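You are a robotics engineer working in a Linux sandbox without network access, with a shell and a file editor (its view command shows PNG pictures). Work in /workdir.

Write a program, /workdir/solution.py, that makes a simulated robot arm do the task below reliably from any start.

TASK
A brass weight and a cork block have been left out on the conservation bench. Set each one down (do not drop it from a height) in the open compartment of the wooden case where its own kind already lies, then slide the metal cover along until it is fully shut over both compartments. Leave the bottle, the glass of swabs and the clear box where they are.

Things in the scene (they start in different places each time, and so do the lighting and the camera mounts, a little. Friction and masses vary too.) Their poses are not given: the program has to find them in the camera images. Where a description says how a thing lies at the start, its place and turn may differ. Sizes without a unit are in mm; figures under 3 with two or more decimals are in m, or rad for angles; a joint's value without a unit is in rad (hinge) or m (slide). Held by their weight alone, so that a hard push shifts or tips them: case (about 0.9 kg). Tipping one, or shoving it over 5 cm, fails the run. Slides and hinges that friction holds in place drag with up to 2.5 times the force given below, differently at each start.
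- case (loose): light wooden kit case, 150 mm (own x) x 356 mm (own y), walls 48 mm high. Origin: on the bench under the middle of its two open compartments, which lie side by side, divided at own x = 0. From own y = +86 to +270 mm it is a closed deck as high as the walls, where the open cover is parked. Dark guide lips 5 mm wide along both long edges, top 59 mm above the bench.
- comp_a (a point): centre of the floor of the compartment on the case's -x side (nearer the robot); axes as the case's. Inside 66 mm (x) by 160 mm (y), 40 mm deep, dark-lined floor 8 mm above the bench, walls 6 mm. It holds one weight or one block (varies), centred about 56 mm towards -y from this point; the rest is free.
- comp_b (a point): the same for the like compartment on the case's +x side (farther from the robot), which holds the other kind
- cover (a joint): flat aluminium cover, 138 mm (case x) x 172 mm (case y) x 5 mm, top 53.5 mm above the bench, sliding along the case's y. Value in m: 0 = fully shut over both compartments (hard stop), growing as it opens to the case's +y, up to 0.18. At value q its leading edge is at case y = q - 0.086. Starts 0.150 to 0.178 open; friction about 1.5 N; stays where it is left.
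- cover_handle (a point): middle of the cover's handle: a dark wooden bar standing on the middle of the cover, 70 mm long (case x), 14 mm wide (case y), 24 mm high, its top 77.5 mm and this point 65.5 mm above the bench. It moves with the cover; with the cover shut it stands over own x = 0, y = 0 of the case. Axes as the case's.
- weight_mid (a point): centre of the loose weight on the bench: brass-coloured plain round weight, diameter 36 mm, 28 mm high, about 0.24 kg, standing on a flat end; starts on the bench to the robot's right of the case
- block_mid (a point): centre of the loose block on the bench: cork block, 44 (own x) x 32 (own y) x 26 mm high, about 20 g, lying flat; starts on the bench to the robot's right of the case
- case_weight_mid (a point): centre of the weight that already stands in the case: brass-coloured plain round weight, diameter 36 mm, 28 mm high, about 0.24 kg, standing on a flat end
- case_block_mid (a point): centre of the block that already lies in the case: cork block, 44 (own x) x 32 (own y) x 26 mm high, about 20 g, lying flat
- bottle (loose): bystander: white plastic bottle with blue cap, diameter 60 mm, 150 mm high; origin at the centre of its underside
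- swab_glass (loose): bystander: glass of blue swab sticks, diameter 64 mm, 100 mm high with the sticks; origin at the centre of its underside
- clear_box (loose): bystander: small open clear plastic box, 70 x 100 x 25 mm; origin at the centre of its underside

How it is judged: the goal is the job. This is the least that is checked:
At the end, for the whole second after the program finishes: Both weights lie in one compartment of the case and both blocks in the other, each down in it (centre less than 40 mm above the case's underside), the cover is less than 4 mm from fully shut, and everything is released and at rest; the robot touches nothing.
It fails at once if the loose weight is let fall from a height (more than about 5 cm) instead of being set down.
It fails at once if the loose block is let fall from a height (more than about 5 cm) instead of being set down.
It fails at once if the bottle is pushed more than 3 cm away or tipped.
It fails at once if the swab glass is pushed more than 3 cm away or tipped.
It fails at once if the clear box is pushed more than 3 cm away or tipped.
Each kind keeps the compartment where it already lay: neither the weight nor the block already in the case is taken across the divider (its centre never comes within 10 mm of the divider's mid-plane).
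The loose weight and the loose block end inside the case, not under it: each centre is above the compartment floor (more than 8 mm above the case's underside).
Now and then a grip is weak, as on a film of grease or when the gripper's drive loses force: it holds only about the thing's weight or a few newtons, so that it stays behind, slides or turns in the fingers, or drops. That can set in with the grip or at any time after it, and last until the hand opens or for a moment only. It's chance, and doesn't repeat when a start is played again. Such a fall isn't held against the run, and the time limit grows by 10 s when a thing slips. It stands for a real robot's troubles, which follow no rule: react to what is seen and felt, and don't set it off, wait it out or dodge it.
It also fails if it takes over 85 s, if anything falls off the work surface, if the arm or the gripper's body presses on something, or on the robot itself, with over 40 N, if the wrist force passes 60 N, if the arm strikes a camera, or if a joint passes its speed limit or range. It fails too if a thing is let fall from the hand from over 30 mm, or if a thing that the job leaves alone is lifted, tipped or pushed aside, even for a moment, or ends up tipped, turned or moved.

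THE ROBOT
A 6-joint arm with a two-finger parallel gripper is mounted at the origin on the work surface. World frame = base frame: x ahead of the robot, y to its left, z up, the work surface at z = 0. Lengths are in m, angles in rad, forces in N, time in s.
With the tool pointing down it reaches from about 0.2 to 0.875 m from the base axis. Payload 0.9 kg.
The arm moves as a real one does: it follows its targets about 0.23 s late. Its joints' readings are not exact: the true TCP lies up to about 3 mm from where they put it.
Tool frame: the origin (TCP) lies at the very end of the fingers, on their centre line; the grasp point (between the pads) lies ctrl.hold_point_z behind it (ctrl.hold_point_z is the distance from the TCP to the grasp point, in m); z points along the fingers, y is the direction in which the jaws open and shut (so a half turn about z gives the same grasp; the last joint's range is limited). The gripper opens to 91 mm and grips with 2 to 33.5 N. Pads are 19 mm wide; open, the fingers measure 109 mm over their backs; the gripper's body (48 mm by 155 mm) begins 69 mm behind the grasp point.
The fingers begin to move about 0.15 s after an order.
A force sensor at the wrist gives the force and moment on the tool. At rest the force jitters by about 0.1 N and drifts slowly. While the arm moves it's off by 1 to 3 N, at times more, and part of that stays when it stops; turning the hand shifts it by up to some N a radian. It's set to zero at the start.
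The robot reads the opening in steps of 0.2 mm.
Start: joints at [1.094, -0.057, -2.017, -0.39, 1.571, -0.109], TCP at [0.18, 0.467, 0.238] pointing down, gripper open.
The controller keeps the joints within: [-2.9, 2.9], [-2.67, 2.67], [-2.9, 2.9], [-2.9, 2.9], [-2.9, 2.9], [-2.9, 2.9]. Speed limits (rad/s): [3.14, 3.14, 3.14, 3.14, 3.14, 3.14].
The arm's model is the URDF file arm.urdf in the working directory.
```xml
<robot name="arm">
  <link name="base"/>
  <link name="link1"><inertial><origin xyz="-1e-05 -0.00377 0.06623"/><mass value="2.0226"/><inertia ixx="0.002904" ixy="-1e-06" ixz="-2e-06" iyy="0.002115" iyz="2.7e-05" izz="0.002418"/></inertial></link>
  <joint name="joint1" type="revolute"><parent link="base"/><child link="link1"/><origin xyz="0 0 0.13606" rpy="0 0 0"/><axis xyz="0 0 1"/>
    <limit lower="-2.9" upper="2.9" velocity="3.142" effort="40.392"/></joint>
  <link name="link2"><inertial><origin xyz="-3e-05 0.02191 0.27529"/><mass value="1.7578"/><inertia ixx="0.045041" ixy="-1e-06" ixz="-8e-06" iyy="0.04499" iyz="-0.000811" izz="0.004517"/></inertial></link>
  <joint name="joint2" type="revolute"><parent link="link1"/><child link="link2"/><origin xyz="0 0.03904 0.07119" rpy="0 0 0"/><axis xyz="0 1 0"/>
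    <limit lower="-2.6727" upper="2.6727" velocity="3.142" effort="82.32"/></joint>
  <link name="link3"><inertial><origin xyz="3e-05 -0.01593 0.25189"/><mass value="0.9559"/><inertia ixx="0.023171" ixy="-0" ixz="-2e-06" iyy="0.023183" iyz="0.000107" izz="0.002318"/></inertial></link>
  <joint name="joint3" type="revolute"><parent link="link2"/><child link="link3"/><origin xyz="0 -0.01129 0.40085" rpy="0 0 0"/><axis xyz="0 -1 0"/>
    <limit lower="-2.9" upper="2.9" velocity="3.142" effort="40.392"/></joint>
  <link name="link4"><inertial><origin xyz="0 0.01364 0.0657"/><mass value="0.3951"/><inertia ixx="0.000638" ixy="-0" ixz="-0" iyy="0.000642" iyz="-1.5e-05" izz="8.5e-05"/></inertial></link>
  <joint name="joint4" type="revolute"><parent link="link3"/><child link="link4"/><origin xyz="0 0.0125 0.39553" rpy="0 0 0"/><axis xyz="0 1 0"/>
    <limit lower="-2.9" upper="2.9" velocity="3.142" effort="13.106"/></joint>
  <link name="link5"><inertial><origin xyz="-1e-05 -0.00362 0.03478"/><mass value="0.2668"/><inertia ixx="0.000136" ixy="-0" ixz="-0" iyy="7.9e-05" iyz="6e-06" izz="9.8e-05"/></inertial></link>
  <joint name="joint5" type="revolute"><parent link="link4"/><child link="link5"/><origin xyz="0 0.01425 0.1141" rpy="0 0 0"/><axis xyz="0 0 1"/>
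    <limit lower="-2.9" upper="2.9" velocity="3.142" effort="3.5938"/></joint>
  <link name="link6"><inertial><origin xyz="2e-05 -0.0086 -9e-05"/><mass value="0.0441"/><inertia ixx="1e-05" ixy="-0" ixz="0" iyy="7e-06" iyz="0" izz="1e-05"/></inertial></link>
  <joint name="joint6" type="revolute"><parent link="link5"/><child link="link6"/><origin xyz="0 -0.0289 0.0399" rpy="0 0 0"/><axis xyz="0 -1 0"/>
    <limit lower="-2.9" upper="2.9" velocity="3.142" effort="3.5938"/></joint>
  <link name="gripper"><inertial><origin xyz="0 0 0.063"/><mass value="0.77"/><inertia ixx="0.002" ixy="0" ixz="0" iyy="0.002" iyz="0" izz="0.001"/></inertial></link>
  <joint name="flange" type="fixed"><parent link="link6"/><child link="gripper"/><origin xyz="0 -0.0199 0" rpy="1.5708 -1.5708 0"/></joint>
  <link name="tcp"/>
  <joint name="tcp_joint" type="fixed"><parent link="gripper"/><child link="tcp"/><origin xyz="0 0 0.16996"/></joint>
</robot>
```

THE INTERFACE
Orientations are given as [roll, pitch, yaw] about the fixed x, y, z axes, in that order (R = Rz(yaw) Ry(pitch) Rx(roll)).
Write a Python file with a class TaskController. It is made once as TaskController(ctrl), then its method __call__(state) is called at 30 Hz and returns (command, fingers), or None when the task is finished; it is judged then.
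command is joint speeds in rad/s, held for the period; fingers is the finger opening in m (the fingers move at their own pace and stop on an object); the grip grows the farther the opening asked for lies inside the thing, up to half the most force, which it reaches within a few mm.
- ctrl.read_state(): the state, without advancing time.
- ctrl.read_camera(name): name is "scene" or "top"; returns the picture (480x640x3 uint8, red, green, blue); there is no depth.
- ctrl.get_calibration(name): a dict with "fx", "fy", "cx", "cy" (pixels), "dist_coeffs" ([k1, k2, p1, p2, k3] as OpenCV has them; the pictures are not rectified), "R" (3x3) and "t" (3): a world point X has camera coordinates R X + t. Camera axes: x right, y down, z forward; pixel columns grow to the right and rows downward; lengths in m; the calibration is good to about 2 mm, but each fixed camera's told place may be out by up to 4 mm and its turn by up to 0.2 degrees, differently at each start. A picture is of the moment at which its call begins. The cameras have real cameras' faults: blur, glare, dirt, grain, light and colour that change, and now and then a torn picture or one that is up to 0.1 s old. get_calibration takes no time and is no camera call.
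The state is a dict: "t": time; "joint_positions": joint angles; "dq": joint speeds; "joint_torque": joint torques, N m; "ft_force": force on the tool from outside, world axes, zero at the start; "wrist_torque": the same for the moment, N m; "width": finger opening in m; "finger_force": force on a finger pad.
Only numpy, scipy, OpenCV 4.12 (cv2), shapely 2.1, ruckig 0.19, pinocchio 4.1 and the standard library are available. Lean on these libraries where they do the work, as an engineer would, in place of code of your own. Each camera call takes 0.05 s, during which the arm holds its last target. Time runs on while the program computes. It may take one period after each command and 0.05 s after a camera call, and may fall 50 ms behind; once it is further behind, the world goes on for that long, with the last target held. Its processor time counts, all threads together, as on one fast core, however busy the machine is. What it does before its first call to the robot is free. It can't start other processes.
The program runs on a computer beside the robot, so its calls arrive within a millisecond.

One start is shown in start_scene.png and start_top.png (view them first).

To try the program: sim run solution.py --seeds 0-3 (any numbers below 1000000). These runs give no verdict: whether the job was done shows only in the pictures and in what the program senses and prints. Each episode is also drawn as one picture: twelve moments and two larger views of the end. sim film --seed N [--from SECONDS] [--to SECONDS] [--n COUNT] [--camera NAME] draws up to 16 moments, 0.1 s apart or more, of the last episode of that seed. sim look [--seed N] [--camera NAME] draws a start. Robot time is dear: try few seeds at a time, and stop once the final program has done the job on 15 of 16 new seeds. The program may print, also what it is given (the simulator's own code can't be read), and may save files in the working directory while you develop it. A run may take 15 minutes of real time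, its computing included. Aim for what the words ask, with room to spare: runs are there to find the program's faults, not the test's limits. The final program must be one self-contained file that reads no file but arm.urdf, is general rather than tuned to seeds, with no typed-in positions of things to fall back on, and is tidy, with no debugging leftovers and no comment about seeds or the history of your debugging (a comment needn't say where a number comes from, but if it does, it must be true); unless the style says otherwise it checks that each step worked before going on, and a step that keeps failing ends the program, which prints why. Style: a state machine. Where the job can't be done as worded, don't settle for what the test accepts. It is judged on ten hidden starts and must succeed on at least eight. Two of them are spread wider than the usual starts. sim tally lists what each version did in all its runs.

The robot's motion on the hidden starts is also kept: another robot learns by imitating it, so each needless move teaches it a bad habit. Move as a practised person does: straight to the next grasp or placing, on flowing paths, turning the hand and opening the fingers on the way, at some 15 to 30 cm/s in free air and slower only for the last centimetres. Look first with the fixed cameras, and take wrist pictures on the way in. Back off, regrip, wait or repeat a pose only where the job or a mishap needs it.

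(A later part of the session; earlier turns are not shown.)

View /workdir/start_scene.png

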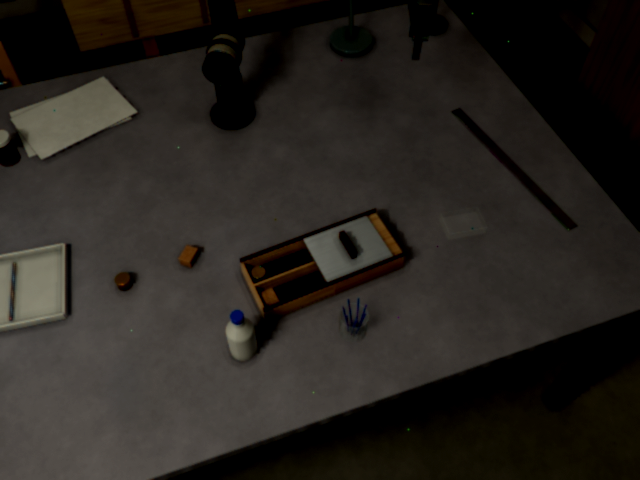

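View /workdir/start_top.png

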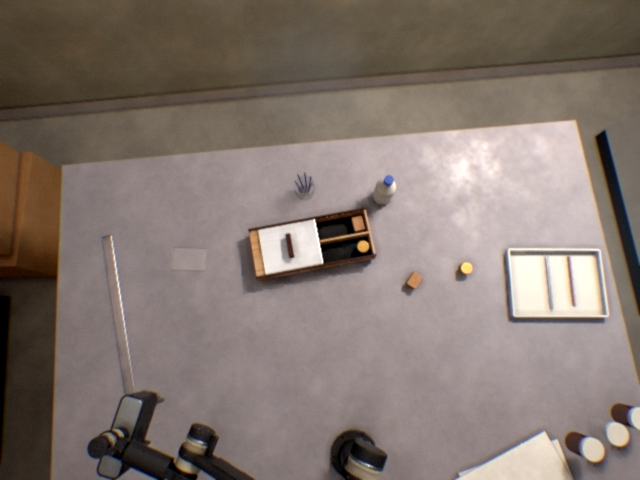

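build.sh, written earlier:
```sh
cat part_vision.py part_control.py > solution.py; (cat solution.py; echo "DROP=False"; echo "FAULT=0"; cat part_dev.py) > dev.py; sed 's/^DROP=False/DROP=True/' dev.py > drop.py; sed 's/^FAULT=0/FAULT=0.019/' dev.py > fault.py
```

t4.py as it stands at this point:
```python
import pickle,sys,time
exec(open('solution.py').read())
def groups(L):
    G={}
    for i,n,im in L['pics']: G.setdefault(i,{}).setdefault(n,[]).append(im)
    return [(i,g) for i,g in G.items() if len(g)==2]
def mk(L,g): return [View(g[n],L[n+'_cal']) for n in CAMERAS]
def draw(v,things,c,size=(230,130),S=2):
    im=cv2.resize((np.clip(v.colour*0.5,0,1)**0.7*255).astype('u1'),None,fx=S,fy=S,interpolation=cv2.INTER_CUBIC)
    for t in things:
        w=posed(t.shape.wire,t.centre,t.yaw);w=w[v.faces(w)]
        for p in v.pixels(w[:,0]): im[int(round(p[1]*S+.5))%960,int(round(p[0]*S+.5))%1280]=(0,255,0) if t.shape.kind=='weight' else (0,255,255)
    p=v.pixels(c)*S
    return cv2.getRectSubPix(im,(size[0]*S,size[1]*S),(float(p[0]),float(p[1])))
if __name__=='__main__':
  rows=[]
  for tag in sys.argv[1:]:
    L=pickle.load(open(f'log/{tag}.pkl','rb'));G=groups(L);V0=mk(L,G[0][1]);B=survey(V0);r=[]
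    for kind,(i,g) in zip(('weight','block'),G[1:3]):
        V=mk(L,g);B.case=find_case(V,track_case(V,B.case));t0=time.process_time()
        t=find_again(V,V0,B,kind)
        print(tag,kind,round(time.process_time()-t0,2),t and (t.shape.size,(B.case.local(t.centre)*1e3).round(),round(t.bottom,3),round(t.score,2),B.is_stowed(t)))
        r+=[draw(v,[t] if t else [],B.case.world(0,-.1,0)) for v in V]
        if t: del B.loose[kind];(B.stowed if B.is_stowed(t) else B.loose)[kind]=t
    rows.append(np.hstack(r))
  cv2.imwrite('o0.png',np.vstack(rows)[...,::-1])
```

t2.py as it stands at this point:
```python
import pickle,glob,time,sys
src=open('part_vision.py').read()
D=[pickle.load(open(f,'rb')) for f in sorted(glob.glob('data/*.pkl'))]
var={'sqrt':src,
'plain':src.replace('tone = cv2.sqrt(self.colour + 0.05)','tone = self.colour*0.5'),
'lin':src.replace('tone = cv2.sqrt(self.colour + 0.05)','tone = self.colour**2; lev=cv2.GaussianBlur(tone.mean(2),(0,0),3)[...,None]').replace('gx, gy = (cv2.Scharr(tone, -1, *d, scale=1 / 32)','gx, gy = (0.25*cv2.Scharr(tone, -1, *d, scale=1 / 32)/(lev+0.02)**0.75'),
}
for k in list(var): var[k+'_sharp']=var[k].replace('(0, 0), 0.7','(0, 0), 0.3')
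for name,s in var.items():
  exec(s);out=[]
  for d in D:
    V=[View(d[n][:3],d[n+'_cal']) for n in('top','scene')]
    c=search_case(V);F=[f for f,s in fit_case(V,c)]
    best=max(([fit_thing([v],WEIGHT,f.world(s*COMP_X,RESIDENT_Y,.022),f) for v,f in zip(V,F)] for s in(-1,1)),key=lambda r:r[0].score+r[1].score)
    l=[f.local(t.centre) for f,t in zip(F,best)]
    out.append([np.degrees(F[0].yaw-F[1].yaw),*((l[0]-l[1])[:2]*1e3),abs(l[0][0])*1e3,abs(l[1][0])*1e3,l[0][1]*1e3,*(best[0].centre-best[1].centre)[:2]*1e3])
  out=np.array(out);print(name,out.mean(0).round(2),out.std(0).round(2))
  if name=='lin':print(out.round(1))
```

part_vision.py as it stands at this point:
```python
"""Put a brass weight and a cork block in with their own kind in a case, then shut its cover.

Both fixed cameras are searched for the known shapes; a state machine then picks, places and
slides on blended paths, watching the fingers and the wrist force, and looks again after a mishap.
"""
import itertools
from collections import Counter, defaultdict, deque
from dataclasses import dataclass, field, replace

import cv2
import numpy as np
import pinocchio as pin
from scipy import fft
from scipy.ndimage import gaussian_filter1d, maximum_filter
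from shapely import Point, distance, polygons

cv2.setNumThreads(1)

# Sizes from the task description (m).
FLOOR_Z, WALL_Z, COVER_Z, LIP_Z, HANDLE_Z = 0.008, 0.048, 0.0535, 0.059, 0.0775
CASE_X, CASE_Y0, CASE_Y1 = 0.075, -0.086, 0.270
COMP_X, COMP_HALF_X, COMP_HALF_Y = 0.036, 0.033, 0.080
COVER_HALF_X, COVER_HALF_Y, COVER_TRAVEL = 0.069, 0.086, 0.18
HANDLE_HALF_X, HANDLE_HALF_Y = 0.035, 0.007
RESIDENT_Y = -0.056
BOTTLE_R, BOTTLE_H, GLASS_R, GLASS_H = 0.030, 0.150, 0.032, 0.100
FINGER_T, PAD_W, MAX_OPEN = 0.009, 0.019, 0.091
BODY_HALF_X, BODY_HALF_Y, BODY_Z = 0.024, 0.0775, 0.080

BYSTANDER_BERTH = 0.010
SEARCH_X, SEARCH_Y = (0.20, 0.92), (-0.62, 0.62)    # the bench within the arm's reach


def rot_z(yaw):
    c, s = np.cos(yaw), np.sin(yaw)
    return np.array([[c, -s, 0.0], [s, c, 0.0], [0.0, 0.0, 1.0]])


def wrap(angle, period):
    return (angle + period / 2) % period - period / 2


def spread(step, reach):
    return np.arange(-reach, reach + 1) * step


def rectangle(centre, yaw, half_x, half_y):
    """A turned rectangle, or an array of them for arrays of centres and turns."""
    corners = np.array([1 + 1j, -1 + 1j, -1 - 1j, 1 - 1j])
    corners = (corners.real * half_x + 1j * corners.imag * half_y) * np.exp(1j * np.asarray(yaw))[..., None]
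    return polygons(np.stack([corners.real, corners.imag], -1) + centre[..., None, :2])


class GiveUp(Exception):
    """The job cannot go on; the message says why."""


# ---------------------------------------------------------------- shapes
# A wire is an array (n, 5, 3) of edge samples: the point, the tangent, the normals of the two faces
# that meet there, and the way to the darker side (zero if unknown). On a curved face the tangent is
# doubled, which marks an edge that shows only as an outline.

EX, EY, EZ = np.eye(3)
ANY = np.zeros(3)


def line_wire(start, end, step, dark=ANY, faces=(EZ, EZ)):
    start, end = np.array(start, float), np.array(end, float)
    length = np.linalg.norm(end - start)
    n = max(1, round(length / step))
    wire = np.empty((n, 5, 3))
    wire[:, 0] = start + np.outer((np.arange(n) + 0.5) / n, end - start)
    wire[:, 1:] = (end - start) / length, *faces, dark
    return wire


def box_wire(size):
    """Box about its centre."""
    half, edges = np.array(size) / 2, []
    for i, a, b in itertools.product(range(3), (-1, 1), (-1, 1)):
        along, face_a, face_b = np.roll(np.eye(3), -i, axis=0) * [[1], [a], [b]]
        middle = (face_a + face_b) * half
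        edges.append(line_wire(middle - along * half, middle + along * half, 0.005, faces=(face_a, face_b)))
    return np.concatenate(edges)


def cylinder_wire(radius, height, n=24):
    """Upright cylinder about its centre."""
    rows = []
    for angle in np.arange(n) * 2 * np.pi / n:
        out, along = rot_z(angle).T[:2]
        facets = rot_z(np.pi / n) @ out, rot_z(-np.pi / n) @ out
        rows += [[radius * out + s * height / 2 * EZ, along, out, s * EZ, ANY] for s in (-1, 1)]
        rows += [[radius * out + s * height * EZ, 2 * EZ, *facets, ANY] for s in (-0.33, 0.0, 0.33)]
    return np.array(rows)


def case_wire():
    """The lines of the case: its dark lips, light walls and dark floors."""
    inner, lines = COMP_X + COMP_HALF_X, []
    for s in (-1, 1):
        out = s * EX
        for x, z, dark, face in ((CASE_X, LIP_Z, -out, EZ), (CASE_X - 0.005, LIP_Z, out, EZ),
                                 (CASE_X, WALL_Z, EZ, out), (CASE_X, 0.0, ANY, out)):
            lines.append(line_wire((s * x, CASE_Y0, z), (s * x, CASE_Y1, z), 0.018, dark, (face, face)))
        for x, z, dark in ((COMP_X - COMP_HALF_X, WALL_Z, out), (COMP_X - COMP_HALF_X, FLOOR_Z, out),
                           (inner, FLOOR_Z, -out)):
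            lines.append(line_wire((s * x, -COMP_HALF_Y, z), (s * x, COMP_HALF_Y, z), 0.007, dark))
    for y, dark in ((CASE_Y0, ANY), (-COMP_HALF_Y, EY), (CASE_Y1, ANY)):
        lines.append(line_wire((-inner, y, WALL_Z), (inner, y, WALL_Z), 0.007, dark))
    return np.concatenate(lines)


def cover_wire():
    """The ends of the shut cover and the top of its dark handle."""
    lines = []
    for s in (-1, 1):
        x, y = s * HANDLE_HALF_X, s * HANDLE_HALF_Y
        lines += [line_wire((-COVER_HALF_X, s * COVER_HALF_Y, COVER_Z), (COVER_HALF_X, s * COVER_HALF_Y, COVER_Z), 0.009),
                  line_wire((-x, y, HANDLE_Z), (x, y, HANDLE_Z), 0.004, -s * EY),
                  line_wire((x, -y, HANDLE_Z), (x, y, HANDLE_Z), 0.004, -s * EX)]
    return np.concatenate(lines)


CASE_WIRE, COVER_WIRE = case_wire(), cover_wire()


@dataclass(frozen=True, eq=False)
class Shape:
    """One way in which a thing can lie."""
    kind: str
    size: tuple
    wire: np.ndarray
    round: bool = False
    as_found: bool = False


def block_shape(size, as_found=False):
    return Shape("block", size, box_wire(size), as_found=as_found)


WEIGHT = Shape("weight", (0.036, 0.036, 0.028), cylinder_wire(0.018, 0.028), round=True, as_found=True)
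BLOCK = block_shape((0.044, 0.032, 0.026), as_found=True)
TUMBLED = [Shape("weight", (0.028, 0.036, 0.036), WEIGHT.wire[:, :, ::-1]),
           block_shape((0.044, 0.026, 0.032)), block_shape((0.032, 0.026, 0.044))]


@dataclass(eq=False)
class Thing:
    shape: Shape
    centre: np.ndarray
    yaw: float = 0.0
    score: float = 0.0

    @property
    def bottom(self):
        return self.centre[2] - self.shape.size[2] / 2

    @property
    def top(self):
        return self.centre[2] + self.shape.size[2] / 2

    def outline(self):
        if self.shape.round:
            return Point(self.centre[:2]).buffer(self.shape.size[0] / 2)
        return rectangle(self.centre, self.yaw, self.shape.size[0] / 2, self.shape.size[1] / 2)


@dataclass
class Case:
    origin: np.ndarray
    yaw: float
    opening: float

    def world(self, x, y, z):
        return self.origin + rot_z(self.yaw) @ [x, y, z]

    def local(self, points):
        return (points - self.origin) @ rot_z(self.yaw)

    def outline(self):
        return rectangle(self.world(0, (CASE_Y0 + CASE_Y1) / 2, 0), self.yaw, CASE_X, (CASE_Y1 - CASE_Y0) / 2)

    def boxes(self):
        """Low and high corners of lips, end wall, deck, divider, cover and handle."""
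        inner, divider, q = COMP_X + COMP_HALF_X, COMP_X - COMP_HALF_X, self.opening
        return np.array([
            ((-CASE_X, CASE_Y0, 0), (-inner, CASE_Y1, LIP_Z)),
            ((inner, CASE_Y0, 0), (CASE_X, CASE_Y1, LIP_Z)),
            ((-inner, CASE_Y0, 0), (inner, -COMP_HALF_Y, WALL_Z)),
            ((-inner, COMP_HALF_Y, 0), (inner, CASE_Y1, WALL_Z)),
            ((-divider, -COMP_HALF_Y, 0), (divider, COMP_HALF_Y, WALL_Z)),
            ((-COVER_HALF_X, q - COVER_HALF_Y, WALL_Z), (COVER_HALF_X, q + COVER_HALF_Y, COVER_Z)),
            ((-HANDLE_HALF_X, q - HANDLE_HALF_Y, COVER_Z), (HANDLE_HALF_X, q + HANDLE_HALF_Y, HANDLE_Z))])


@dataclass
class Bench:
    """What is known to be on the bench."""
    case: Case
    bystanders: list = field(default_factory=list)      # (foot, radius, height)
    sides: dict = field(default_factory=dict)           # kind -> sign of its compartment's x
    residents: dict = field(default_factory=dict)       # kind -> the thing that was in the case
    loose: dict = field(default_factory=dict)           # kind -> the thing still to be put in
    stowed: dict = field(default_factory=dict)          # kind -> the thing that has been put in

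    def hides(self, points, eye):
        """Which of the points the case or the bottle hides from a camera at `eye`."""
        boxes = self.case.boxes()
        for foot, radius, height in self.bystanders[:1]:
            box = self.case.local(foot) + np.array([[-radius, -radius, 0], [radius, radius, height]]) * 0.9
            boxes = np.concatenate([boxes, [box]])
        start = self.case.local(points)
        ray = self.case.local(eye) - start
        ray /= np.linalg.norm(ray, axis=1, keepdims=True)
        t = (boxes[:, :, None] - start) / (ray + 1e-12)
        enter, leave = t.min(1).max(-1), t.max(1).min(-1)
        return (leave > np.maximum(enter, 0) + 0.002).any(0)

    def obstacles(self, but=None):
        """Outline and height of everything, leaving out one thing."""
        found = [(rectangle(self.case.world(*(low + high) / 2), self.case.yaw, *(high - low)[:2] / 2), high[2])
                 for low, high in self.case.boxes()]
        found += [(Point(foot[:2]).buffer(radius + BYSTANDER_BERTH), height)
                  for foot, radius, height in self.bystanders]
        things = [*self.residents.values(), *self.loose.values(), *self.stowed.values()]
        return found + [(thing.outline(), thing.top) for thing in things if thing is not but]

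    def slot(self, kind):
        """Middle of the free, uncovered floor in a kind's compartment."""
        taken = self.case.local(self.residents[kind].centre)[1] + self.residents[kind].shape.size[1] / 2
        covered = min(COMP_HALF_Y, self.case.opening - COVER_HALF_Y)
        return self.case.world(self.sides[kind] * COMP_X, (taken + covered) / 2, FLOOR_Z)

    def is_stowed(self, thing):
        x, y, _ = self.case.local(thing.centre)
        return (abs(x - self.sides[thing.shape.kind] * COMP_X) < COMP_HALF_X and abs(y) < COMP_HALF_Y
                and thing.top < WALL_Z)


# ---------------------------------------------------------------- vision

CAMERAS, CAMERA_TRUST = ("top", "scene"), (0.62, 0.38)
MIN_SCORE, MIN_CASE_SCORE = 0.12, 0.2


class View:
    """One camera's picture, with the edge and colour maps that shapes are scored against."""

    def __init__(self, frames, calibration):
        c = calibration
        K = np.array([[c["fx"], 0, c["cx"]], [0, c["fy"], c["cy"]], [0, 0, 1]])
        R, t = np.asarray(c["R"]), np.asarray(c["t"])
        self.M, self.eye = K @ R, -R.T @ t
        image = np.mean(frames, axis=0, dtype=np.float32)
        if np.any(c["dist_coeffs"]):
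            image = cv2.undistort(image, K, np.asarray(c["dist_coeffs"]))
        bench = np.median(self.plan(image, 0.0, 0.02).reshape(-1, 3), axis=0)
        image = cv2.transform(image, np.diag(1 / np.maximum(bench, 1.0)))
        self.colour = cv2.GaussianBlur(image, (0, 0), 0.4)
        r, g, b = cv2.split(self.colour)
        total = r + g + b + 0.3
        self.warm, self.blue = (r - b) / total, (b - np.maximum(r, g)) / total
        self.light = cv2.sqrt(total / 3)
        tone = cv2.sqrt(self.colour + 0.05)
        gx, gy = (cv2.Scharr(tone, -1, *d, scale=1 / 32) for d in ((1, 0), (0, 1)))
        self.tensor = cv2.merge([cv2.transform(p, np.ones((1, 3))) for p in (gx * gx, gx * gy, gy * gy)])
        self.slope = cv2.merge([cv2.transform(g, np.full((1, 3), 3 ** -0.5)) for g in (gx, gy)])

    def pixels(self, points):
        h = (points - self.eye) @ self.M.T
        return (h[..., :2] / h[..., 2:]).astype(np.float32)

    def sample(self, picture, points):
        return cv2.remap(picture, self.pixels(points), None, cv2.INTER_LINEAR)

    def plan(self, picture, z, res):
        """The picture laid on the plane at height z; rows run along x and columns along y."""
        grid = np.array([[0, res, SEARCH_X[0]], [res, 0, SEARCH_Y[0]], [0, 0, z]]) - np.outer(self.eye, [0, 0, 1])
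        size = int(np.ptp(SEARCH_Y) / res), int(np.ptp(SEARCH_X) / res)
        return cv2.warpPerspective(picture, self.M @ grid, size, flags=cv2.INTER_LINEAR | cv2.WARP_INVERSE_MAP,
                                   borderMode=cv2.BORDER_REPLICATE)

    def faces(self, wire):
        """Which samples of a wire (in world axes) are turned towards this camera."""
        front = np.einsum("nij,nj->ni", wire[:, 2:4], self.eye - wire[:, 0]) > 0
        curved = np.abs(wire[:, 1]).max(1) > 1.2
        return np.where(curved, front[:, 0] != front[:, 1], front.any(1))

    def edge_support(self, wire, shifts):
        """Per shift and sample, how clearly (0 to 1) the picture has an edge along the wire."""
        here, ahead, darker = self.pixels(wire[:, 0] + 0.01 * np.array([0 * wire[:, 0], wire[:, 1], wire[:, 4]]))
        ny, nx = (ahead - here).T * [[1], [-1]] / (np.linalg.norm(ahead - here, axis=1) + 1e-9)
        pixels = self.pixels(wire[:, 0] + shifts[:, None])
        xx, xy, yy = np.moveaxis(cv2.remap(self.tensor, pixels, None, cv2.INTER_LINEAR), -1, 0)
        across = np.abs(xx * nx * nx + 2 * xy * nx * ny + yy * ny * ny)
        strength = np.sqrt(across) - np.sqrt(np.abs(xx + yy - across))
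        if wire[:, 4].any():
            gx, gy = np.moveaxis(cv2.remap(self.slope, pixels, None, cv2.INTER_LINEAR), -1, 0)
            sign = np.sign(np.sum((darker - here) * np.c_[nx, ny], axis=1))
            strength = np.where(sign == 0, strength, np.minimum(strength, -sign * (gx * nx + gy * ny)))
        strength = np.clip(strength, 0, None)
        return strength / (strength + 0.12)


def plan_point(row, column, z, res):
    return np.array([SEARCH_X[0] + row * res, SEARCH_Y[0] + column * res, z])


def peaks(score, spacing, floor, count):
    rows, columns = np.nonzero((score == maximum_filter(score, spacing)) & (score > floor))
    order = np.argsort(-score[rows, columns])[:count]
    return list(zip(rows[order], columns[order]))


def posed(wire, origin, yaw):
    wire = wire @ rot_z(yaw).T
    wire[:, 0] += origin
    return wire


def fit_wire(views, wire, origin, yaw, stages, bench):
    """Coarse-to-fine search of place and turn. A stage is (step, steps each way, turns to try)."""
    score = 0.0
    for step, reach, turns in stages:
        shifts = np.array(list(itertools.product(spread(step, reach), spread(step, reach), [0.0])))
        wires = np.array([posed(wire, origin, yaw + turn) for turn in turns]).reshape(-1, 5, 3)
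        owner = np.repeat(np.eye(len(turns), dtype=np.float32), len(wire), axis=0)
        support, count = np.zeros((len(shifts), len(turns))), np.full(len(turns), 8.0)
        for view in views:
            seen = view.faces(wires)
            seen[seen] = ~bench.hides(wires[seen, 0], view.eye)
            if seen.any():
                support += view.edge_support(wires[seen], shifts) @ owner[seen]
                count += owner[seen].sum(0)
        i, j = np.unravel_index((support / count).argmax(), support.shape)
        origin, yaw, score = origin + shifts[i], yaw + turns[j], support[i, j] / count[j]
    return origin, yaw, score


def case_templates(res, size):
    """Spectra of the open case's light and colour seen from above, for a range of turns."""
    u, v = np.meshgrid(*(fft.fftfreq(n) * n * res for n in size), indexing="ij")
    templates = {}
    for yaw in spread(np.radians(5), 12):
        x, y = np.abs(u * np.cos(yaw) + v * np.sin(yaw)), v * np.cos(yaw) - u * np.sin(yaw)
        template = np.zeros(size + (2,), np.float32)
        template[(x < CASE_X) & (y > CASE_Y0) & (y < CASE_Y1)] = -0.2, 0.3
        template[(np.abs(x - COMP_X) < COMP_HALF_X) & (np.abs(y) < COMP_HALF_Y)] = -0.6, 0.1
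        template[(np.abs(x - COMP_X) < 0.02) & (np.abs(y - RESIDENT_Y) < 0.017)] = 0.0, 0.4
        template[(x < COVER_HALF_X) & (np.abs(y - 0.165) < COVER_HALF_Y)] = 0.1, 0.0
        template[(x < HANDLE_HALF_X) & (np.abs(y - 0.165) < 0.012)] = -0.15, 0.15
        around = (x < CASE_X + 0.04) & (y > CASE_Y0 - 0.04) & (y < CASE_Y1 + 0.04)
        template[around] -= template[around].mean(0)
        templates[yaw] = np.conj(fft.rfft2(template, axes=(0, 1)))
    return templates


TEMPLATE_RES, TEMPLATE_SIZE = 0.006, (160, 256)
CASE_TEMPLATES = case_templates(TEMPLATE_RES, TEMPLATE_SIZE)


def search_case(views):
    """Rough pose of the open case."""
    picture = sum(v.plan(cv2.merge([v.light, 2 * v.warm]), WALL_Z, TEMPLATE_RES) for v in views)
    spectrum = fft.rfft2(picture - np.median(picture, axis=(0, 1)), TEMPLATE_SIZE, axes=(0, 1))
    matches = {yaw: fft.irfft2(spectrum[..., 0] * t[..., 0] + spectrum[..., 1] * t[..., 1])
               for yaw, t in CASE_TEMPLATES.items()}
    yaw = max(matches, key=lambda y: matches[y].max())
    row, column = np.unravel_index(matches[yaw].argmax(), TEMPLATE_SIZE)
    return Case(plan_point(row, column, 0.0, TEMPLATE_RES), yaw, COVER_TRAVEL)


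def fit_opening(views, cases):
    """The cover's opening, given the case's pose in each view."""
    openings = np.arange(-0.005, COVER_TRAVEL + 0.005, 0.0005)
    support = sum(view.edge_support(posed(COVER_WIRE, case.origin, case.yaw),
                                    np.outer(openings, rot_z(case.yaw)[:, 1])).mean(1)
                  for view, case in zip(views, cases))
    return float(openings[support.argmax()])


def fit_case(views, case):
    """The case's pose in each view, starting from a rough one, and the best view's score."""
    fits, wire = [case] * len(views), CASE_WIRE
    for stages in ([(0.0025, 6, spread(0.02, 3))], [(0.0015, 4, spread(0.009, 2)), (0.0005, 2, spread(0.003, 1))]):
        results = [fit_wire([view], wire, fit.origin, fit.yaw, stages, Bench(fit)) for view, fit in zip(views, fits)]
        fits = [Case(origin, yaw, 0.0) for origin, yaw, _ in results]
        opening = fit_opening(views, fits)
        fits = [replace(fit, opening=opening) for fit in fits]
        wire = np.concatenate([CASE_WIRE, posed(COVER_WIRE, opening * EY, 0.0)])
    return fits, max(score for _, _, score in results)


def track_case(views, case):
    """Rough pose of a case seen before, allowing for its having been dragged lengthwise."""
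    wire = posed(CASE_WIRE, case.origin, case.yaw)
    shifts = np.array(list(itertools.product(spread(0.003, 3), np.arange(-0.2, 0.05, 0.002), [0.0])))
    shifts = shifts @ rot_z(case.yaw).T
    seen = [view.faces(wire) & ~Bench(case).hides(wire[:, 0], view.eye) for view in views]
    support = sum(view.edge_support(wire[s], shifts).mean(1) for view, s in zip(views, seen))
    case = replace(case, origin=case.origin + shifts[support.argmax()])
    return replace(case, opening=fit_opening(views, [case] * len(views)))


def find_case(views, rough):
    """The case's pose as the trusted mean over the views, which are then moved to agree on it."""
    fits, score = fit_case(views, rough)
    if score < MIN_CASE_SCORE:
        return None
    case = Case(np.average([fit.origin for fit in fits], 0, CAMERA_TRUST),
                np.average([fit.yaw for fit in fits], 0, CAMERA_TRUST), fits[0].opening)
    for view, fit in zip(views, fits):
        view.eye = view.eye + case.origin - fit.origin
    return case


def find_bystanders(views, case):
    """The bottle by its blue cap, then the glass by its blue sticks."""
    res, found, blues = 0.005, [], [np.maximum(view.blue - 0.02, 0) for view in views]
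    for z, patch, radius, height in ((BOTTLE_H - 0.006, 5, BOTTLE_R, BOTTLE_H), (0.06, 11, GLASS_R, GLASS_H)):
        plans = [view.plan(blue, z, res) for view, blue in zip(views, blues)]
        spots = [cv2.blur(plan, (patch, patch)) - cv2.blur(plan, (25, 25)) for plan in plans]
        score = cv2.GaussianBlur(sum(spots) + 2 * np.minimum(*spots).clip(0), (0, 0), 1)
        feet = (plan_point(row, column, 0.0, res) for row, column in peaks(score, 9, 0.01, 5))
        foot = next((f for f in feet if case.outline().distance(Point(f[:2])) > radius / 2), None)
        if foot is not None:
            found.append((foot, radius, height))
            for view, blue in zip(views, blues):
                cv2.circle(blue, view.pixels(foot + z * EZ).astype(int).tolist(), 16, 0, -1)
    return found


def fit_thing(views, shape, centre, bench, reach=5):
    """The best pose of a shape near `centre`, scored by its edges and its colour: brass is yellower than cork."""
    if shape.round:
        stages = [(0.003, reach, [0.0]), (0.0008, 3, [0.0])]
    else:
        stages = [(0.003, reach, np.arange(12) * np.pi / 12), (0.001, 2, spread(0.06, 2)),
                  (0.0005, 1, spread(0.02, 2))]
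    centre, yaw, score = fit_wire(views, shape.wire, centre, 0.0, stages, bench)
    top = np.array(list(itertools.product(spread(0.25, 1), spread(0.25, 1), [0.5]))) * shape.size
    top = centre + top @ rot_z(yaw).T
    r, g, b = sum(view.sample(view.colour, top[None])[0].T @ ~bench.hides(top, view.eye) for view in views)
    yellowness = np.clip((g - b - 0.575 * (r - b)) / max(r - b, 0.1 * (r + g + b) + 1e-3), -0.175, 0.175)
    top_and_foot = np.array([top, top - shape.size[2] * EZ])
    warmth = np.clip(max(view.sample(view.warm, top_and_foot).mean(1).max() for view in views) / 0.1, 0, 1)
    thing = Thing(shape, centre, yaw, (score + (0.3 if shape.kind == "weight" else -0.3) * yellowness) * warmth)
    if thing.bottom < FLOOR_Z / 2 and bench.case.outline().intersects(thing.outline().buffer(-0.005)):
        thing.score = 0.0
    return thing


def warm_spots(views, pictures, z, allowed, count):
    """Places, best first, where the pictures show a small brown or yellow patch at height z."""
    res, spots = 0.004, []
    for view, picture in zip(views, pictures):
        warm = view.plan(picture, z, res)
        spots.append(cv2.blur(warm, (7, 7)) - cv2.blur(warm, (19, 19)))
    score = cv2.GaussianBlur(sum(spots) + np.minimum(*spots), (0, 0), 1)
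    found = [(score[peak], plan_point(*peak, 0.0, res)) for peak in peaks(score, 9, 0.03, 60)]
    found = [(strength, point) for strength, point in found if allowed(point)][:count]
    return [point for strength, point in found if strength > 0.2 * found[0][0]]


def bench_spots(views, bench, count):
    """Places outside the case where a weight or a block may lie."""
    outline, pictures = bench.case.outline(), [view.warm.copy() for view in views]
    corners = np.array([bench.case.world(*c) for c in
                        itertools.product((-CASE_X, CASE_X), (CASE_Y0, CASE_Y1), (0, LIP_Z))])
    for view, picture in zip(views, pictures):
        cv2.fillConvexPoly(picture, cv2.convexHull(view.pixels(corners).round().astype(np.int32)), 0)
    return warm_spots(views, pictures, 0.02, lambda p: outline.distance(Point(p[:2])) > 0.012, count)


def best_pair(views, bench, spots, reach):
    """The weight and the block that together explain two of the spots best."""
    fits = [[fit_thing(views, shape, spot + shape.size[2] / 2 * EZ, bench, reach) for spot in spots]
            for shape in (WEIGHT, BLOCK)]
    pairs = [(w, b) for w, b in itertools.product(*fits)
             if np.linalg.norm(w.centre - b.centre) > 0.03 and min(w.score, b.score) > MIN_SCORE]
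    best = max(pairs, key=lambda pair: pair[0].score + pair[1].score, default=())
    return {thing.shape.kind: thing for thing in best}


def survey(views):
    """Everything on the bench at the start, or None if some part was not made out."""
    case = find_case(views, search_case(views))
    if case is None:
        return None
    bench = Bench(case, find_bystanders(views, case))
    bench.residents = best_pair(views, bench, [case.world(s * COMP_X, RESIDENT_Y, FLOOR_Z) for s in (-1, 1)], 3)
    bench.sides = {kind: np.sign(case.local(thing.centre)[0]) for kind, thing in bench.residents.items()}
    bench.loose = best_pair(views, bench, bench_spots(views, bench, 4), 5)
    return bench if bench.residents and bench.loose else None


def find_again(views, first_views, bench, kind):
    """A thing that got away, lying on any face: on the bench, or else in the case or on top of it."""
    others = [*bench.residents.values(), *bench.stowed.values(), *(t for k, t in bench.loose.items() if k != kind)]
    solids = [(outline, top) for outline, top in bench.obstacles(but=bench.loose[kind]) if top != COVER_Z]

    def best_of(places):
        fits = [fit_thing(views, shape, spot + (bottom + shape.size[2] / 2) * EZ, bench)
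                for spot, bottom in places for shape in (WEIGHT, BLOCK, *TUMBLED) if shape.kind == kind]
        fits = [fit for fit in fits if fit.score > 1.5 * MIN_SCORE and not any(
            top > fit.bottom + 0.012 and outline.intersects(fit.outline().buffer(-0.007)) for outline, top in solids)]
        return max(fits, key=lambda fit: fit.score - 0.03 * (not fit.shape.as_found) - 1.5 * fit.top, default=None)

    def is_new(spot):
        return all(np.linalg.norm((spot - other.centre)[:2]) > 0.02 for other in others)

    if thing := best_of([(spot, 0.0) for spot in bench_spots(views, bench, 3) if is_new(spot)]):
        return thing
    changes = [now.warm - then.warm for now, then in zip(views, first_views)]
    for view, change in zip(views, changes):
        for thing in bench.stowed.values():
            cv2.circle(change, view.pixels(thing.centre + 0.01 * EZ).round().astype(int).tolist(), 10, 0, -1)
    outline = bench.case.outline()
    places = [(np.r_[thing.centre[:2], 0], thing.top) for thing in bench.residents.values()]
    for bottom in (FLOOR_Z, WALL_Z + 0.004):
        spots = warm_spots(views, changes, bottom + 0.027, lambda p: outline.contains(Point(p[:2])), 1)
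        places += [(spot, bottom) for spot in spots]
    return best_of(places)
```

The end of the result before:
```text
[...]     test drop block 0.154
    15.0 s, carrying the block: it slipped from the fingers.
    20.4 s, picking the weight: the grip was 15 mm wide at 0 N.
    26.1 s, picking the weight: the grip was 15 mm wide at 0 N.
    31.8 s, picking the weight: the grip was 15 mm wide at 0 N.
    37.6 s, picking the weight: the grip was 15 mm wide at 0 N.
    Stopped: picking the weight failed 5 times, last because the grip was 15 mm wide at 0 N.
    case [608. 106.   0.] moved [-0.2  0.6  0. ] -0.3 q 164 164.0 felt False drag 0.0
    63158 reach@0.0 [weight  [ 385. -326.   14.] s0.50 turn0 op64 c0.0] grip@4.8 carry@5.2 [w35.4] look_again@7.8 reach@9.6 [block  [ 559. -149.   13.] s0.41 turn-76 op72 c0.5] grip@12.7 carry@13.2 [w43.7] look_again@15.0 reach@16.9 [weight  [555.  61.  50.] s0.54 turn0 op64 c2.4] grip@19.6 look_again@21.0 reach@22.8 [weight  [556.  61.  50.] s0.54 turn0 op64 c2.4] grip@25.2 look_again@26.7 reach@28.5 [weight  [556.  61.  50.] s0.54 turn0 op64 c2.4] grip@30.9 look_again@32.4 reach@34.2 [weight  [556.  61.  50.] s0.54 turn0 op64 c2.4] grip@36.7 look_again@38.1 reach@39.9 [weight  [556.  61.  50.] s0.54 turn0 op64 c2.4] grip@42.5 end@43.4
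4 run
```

```bash
cd /workdir; python3 - <<'E'
s=open('t4.py').read()
s=s.replace("size=(230,130),S=2","size=(150,110),S=3").replace("%960","%1440").replace("%1280","%1920").replace("B.case.world(0,-.1,0)","B.case.world(0,-.03,0)")
open('t4.py','w').write(s)
E
python3 t4.py 17334 63158
```

View /workdir/o0.png

```text
17334 weight 0.25 ((0.036, 0.036, 0.028), array([36., 15., 22.]), np.float64(0.008), np.float64(0.65), np.True_)
17334 block 0.7 ((0.044, 0.032, 0.026), array([-278.,  650.,   13.]), np.float64(0.0), np.float64(0.2), np.False_)
63158 weight 0.21 ((0.036, 0.036, 0.028), array([-40., -57.,  50.]), np.float64(0.036), np.float64(0.54), np.False_)
63158 block 1.78 ((0.044, 0.032, 0.026), array([ 30., -61.,  47.]), np.float64(0.034), np.float64(0.56), np.False_)
```

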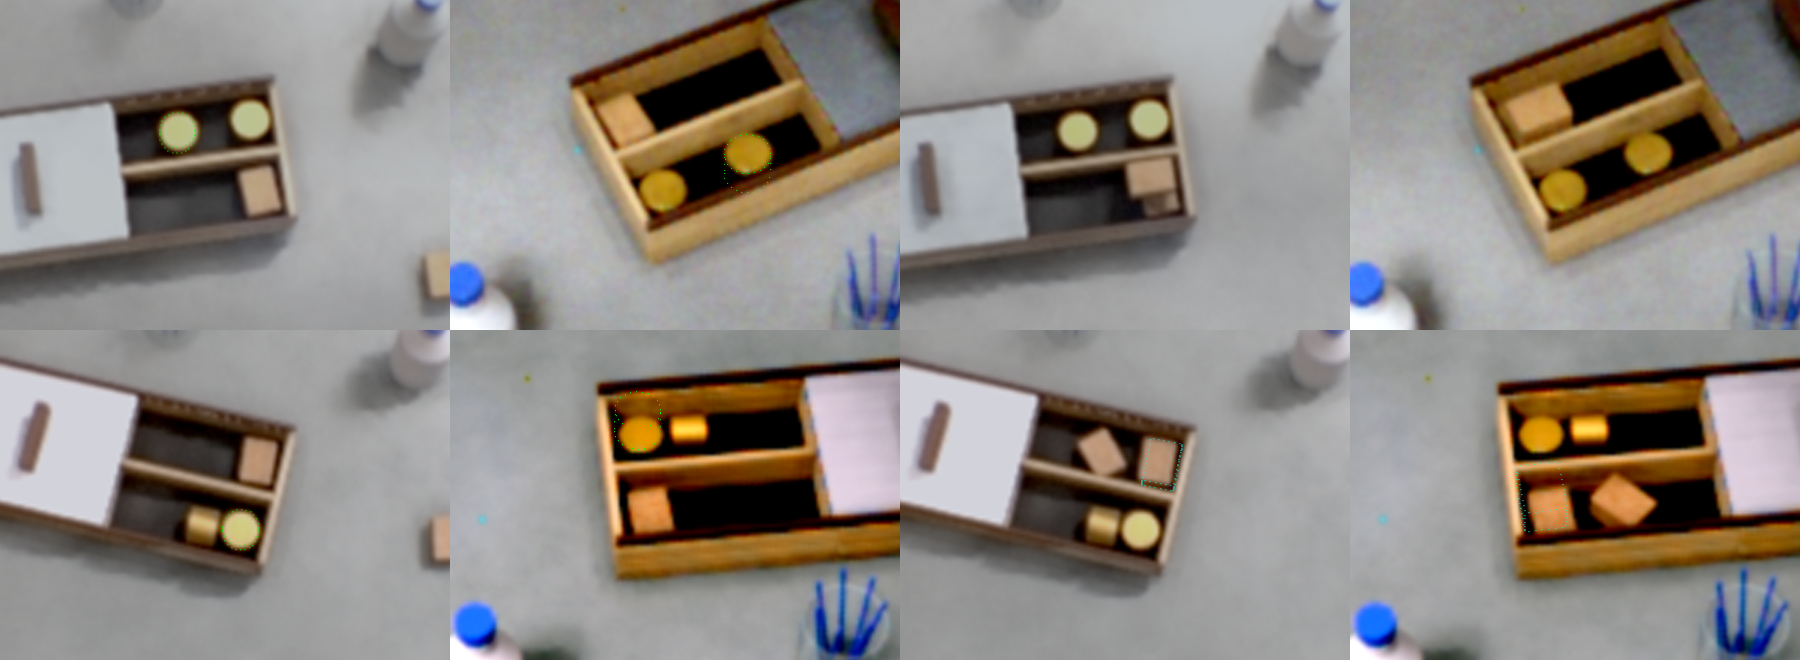

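```bash
cd /workdir; python3 - <<'E'
s=open('part_vision.py').read()
s=s.replace('''def plan_point(''','''class ChangedView(View):
    """A view in which only the edges count that an earlier one did not have."""

    def __init__(self, now, then):
        vars(self).update(vars(now))
        self.then = copy.copy(then)
        self.then.eye = now.eye
        self.warmed = now.warm - then.warm

    def edge_support(self, wire, shifts):
        return np.clip(super().edge_support(wire, shifts) - 0.8 * self.then.edge_support(wire, shifts), 0, None)


def plan_point(''',1).replace('import itertools\n','import copy\nimport itertools\n')
s=s.replace('''    stowed: dict = field(default_factory=dict)          # kind -> the thing that has been put in
''','''    stowed: dict = field(default_factory=dict)          # kind -> the thing that has been put in
    first_places: list = field(default_factory=list)    # where the loose things lay at the start
''')
s=s.replace('''    return bench if bench.residents''','''    bench.first_places = [thing.centre for thing in bench.loose.values()]
    return bench if bench.residents''')
a=s.index('def find_again')
s=s[:a]+'''def find_again(views, first_views, bench, kind):
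    """A thing that got away, lying on any face: on the bench, or else in the case or on top of it."""
    changed = [ChangedView(now, then) for now, then in zip(views, first_views)]
    solids = [(outline, top) for outline, top in bench.obstacles(but=bench.loose[kind]) if top != COVER_Z]

    def best_of(looks, places):
        fits = [fit_thing(looks, shape, spot + (bottom + shape.size[2] / 2) * EZ, bench)
                for spot, bottom in places for shape in (WEIGHT, BLOCK, *TUMBLED) if shape.kind == kind]
        fits = [fit for fit in fits if fit.score > MIN_SCORE and not any(
            top > fit.bottom + 0.012 and outline.intersects(fit.outline().buffer(-0.007)) for outline, top in solids)]
        return max(fits, key=lambda fit: fit.score - 0.03 * (not fit.shape.as_found) - fit.top, default=None)

    def is_new(spot):
        """Neither the other loose thing nor clutter that was there all along."""
        if any(np.linalg.norm((spot - t.centre)[:2]) < 0.02 for k, t in bench.loose.items() if k != kind):
            return False
        patch = spot + np.array([list(itertools.product(spread(0.006, 1), spread(0.006, 1), [0.02]))])
        return (any(np.linalg.norm((spot - place)[:2]) < 0.03 for place in bench.first_places)
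                or max(view.sample(view.warmed, patch).mean() for view in changed) > 0.08)

    if thing := best_of(views, [(spot, 0.0) for spot in bench_spots(views, bench, 4) if is_new(spot)]):
        return thing
    for view, thing in itertools.product(changed, bench.stowed.values()):
        cv2.circle(view.warmed, view.pixels(thing.centre + 0.01 * EZ).round().astype(int).tolist(), 10, 0, -1)
    outline = bench.case.outline()
    places = [(np.r_[thing.centre[:2], 0], thing.top) for thing in bench.residents.values()]
    for bottom in (FLOOR_Z, WALL_Z + 0.004):
        spots = warm_spots(views, [view.warmed for view in changed], bottom + 0.027,
                           lambda p: outline.contains(Point(p[:2])), 1)
        places += [(spot, bottom) for spot in spots]
    return best_of(changed, places)
'''
open('part_vision.py','w').write(s)
E
sh build.sh; python3 t4.py 07067 45657 31607 13882 29551 39856 17334 63158
```

View /workdir/o0.png

```text
07067 weight 0.29 ((0.036, 0.036, 0.028), array([-30., -11.,  22.]), np.float64(0.008), np.float64(0.54), np.True_)
07067 block 1.61 ((0.044, 0.032, 0.026), array([36., 15., 21.]), np.float64(0.008), np.float64(0.54), np.True_)
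45657 weight 0.29 ((0.036, 0.036, 0.028), array([-38.,  18.,  22.]), np.float64(0.008), np.float64(0.42), np.True_)
45657 block 1.76 ((0.044, 0.032, 0.026), array([22., 56., 21.]), np.float64(0.008), np.float64(0.33), np.True_)
31607 weight 0.29 ((0.028, 0.036, 0.036), array([ 41., -19.,  26.]), np.float64(0.008), np.float64(0.4), np.True_)
31607 block 0.44 ((0.044, 0.032, 0.026), array([  26., -159.,   13.]), np.float64(0.0), np.float64(0.35), np.False_)
13882 weight 0.14 ((0.028, 0.036, 0.036), array([ -40., -123.,   18.]), np.float64(0.0), np.float64(0.26), np.False_)
13882 block 2.48 ((0.044, 0.032, 0.026), array([45., 15., 21.]), np.float64(0.008), np.float64(0.43), np.True_)
29551 weight 0.06 ((0.036, 0.036, 0.028), array([ -17., -147.,   14.]), np.float64(0.0), np.float64(0.54), np.False_)
29551 block 1.72 ((0.044, 0.032, 0.026), array([-32.,  17.,  21.]), np.float64(0.008), np.float64(0.26), np.False_)
39856 weight 0.12 ((0.036, 0.036, 0.028), array([ -30., -144.,   14.]), np.float64(0.0), np.float64(0.47), np.False_)
39856 block 2.41 ((0.044, 0.032, 0.026), array([-28.,  20.,  21.]), np.float64(0.008), np.float64(0.3), np.False_)
17334 weight 0.36 ((0.036, 0.036, 0.028), array([36., 15., 22.]), np.float64(0.008), np.float64(0.59), np.True_)
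17334 block 0.48 ((0.044, 0.032, 0.026), array([-278.,  650.,   13.]), np.float64(0.0), np.float64(0.2), np.False_)
63158 weight 0.36 ((0.036, 0.036, 0.028), array([-38., -15.,  22.]), np.float64(0.008), np.float64(0.35), np.True_)
63158 block 1.98 ((0.044, 0.032, 0.026), array([32.,  3., 21.]), np.float64(0.008), np.float64(0.57), np.True_)
```

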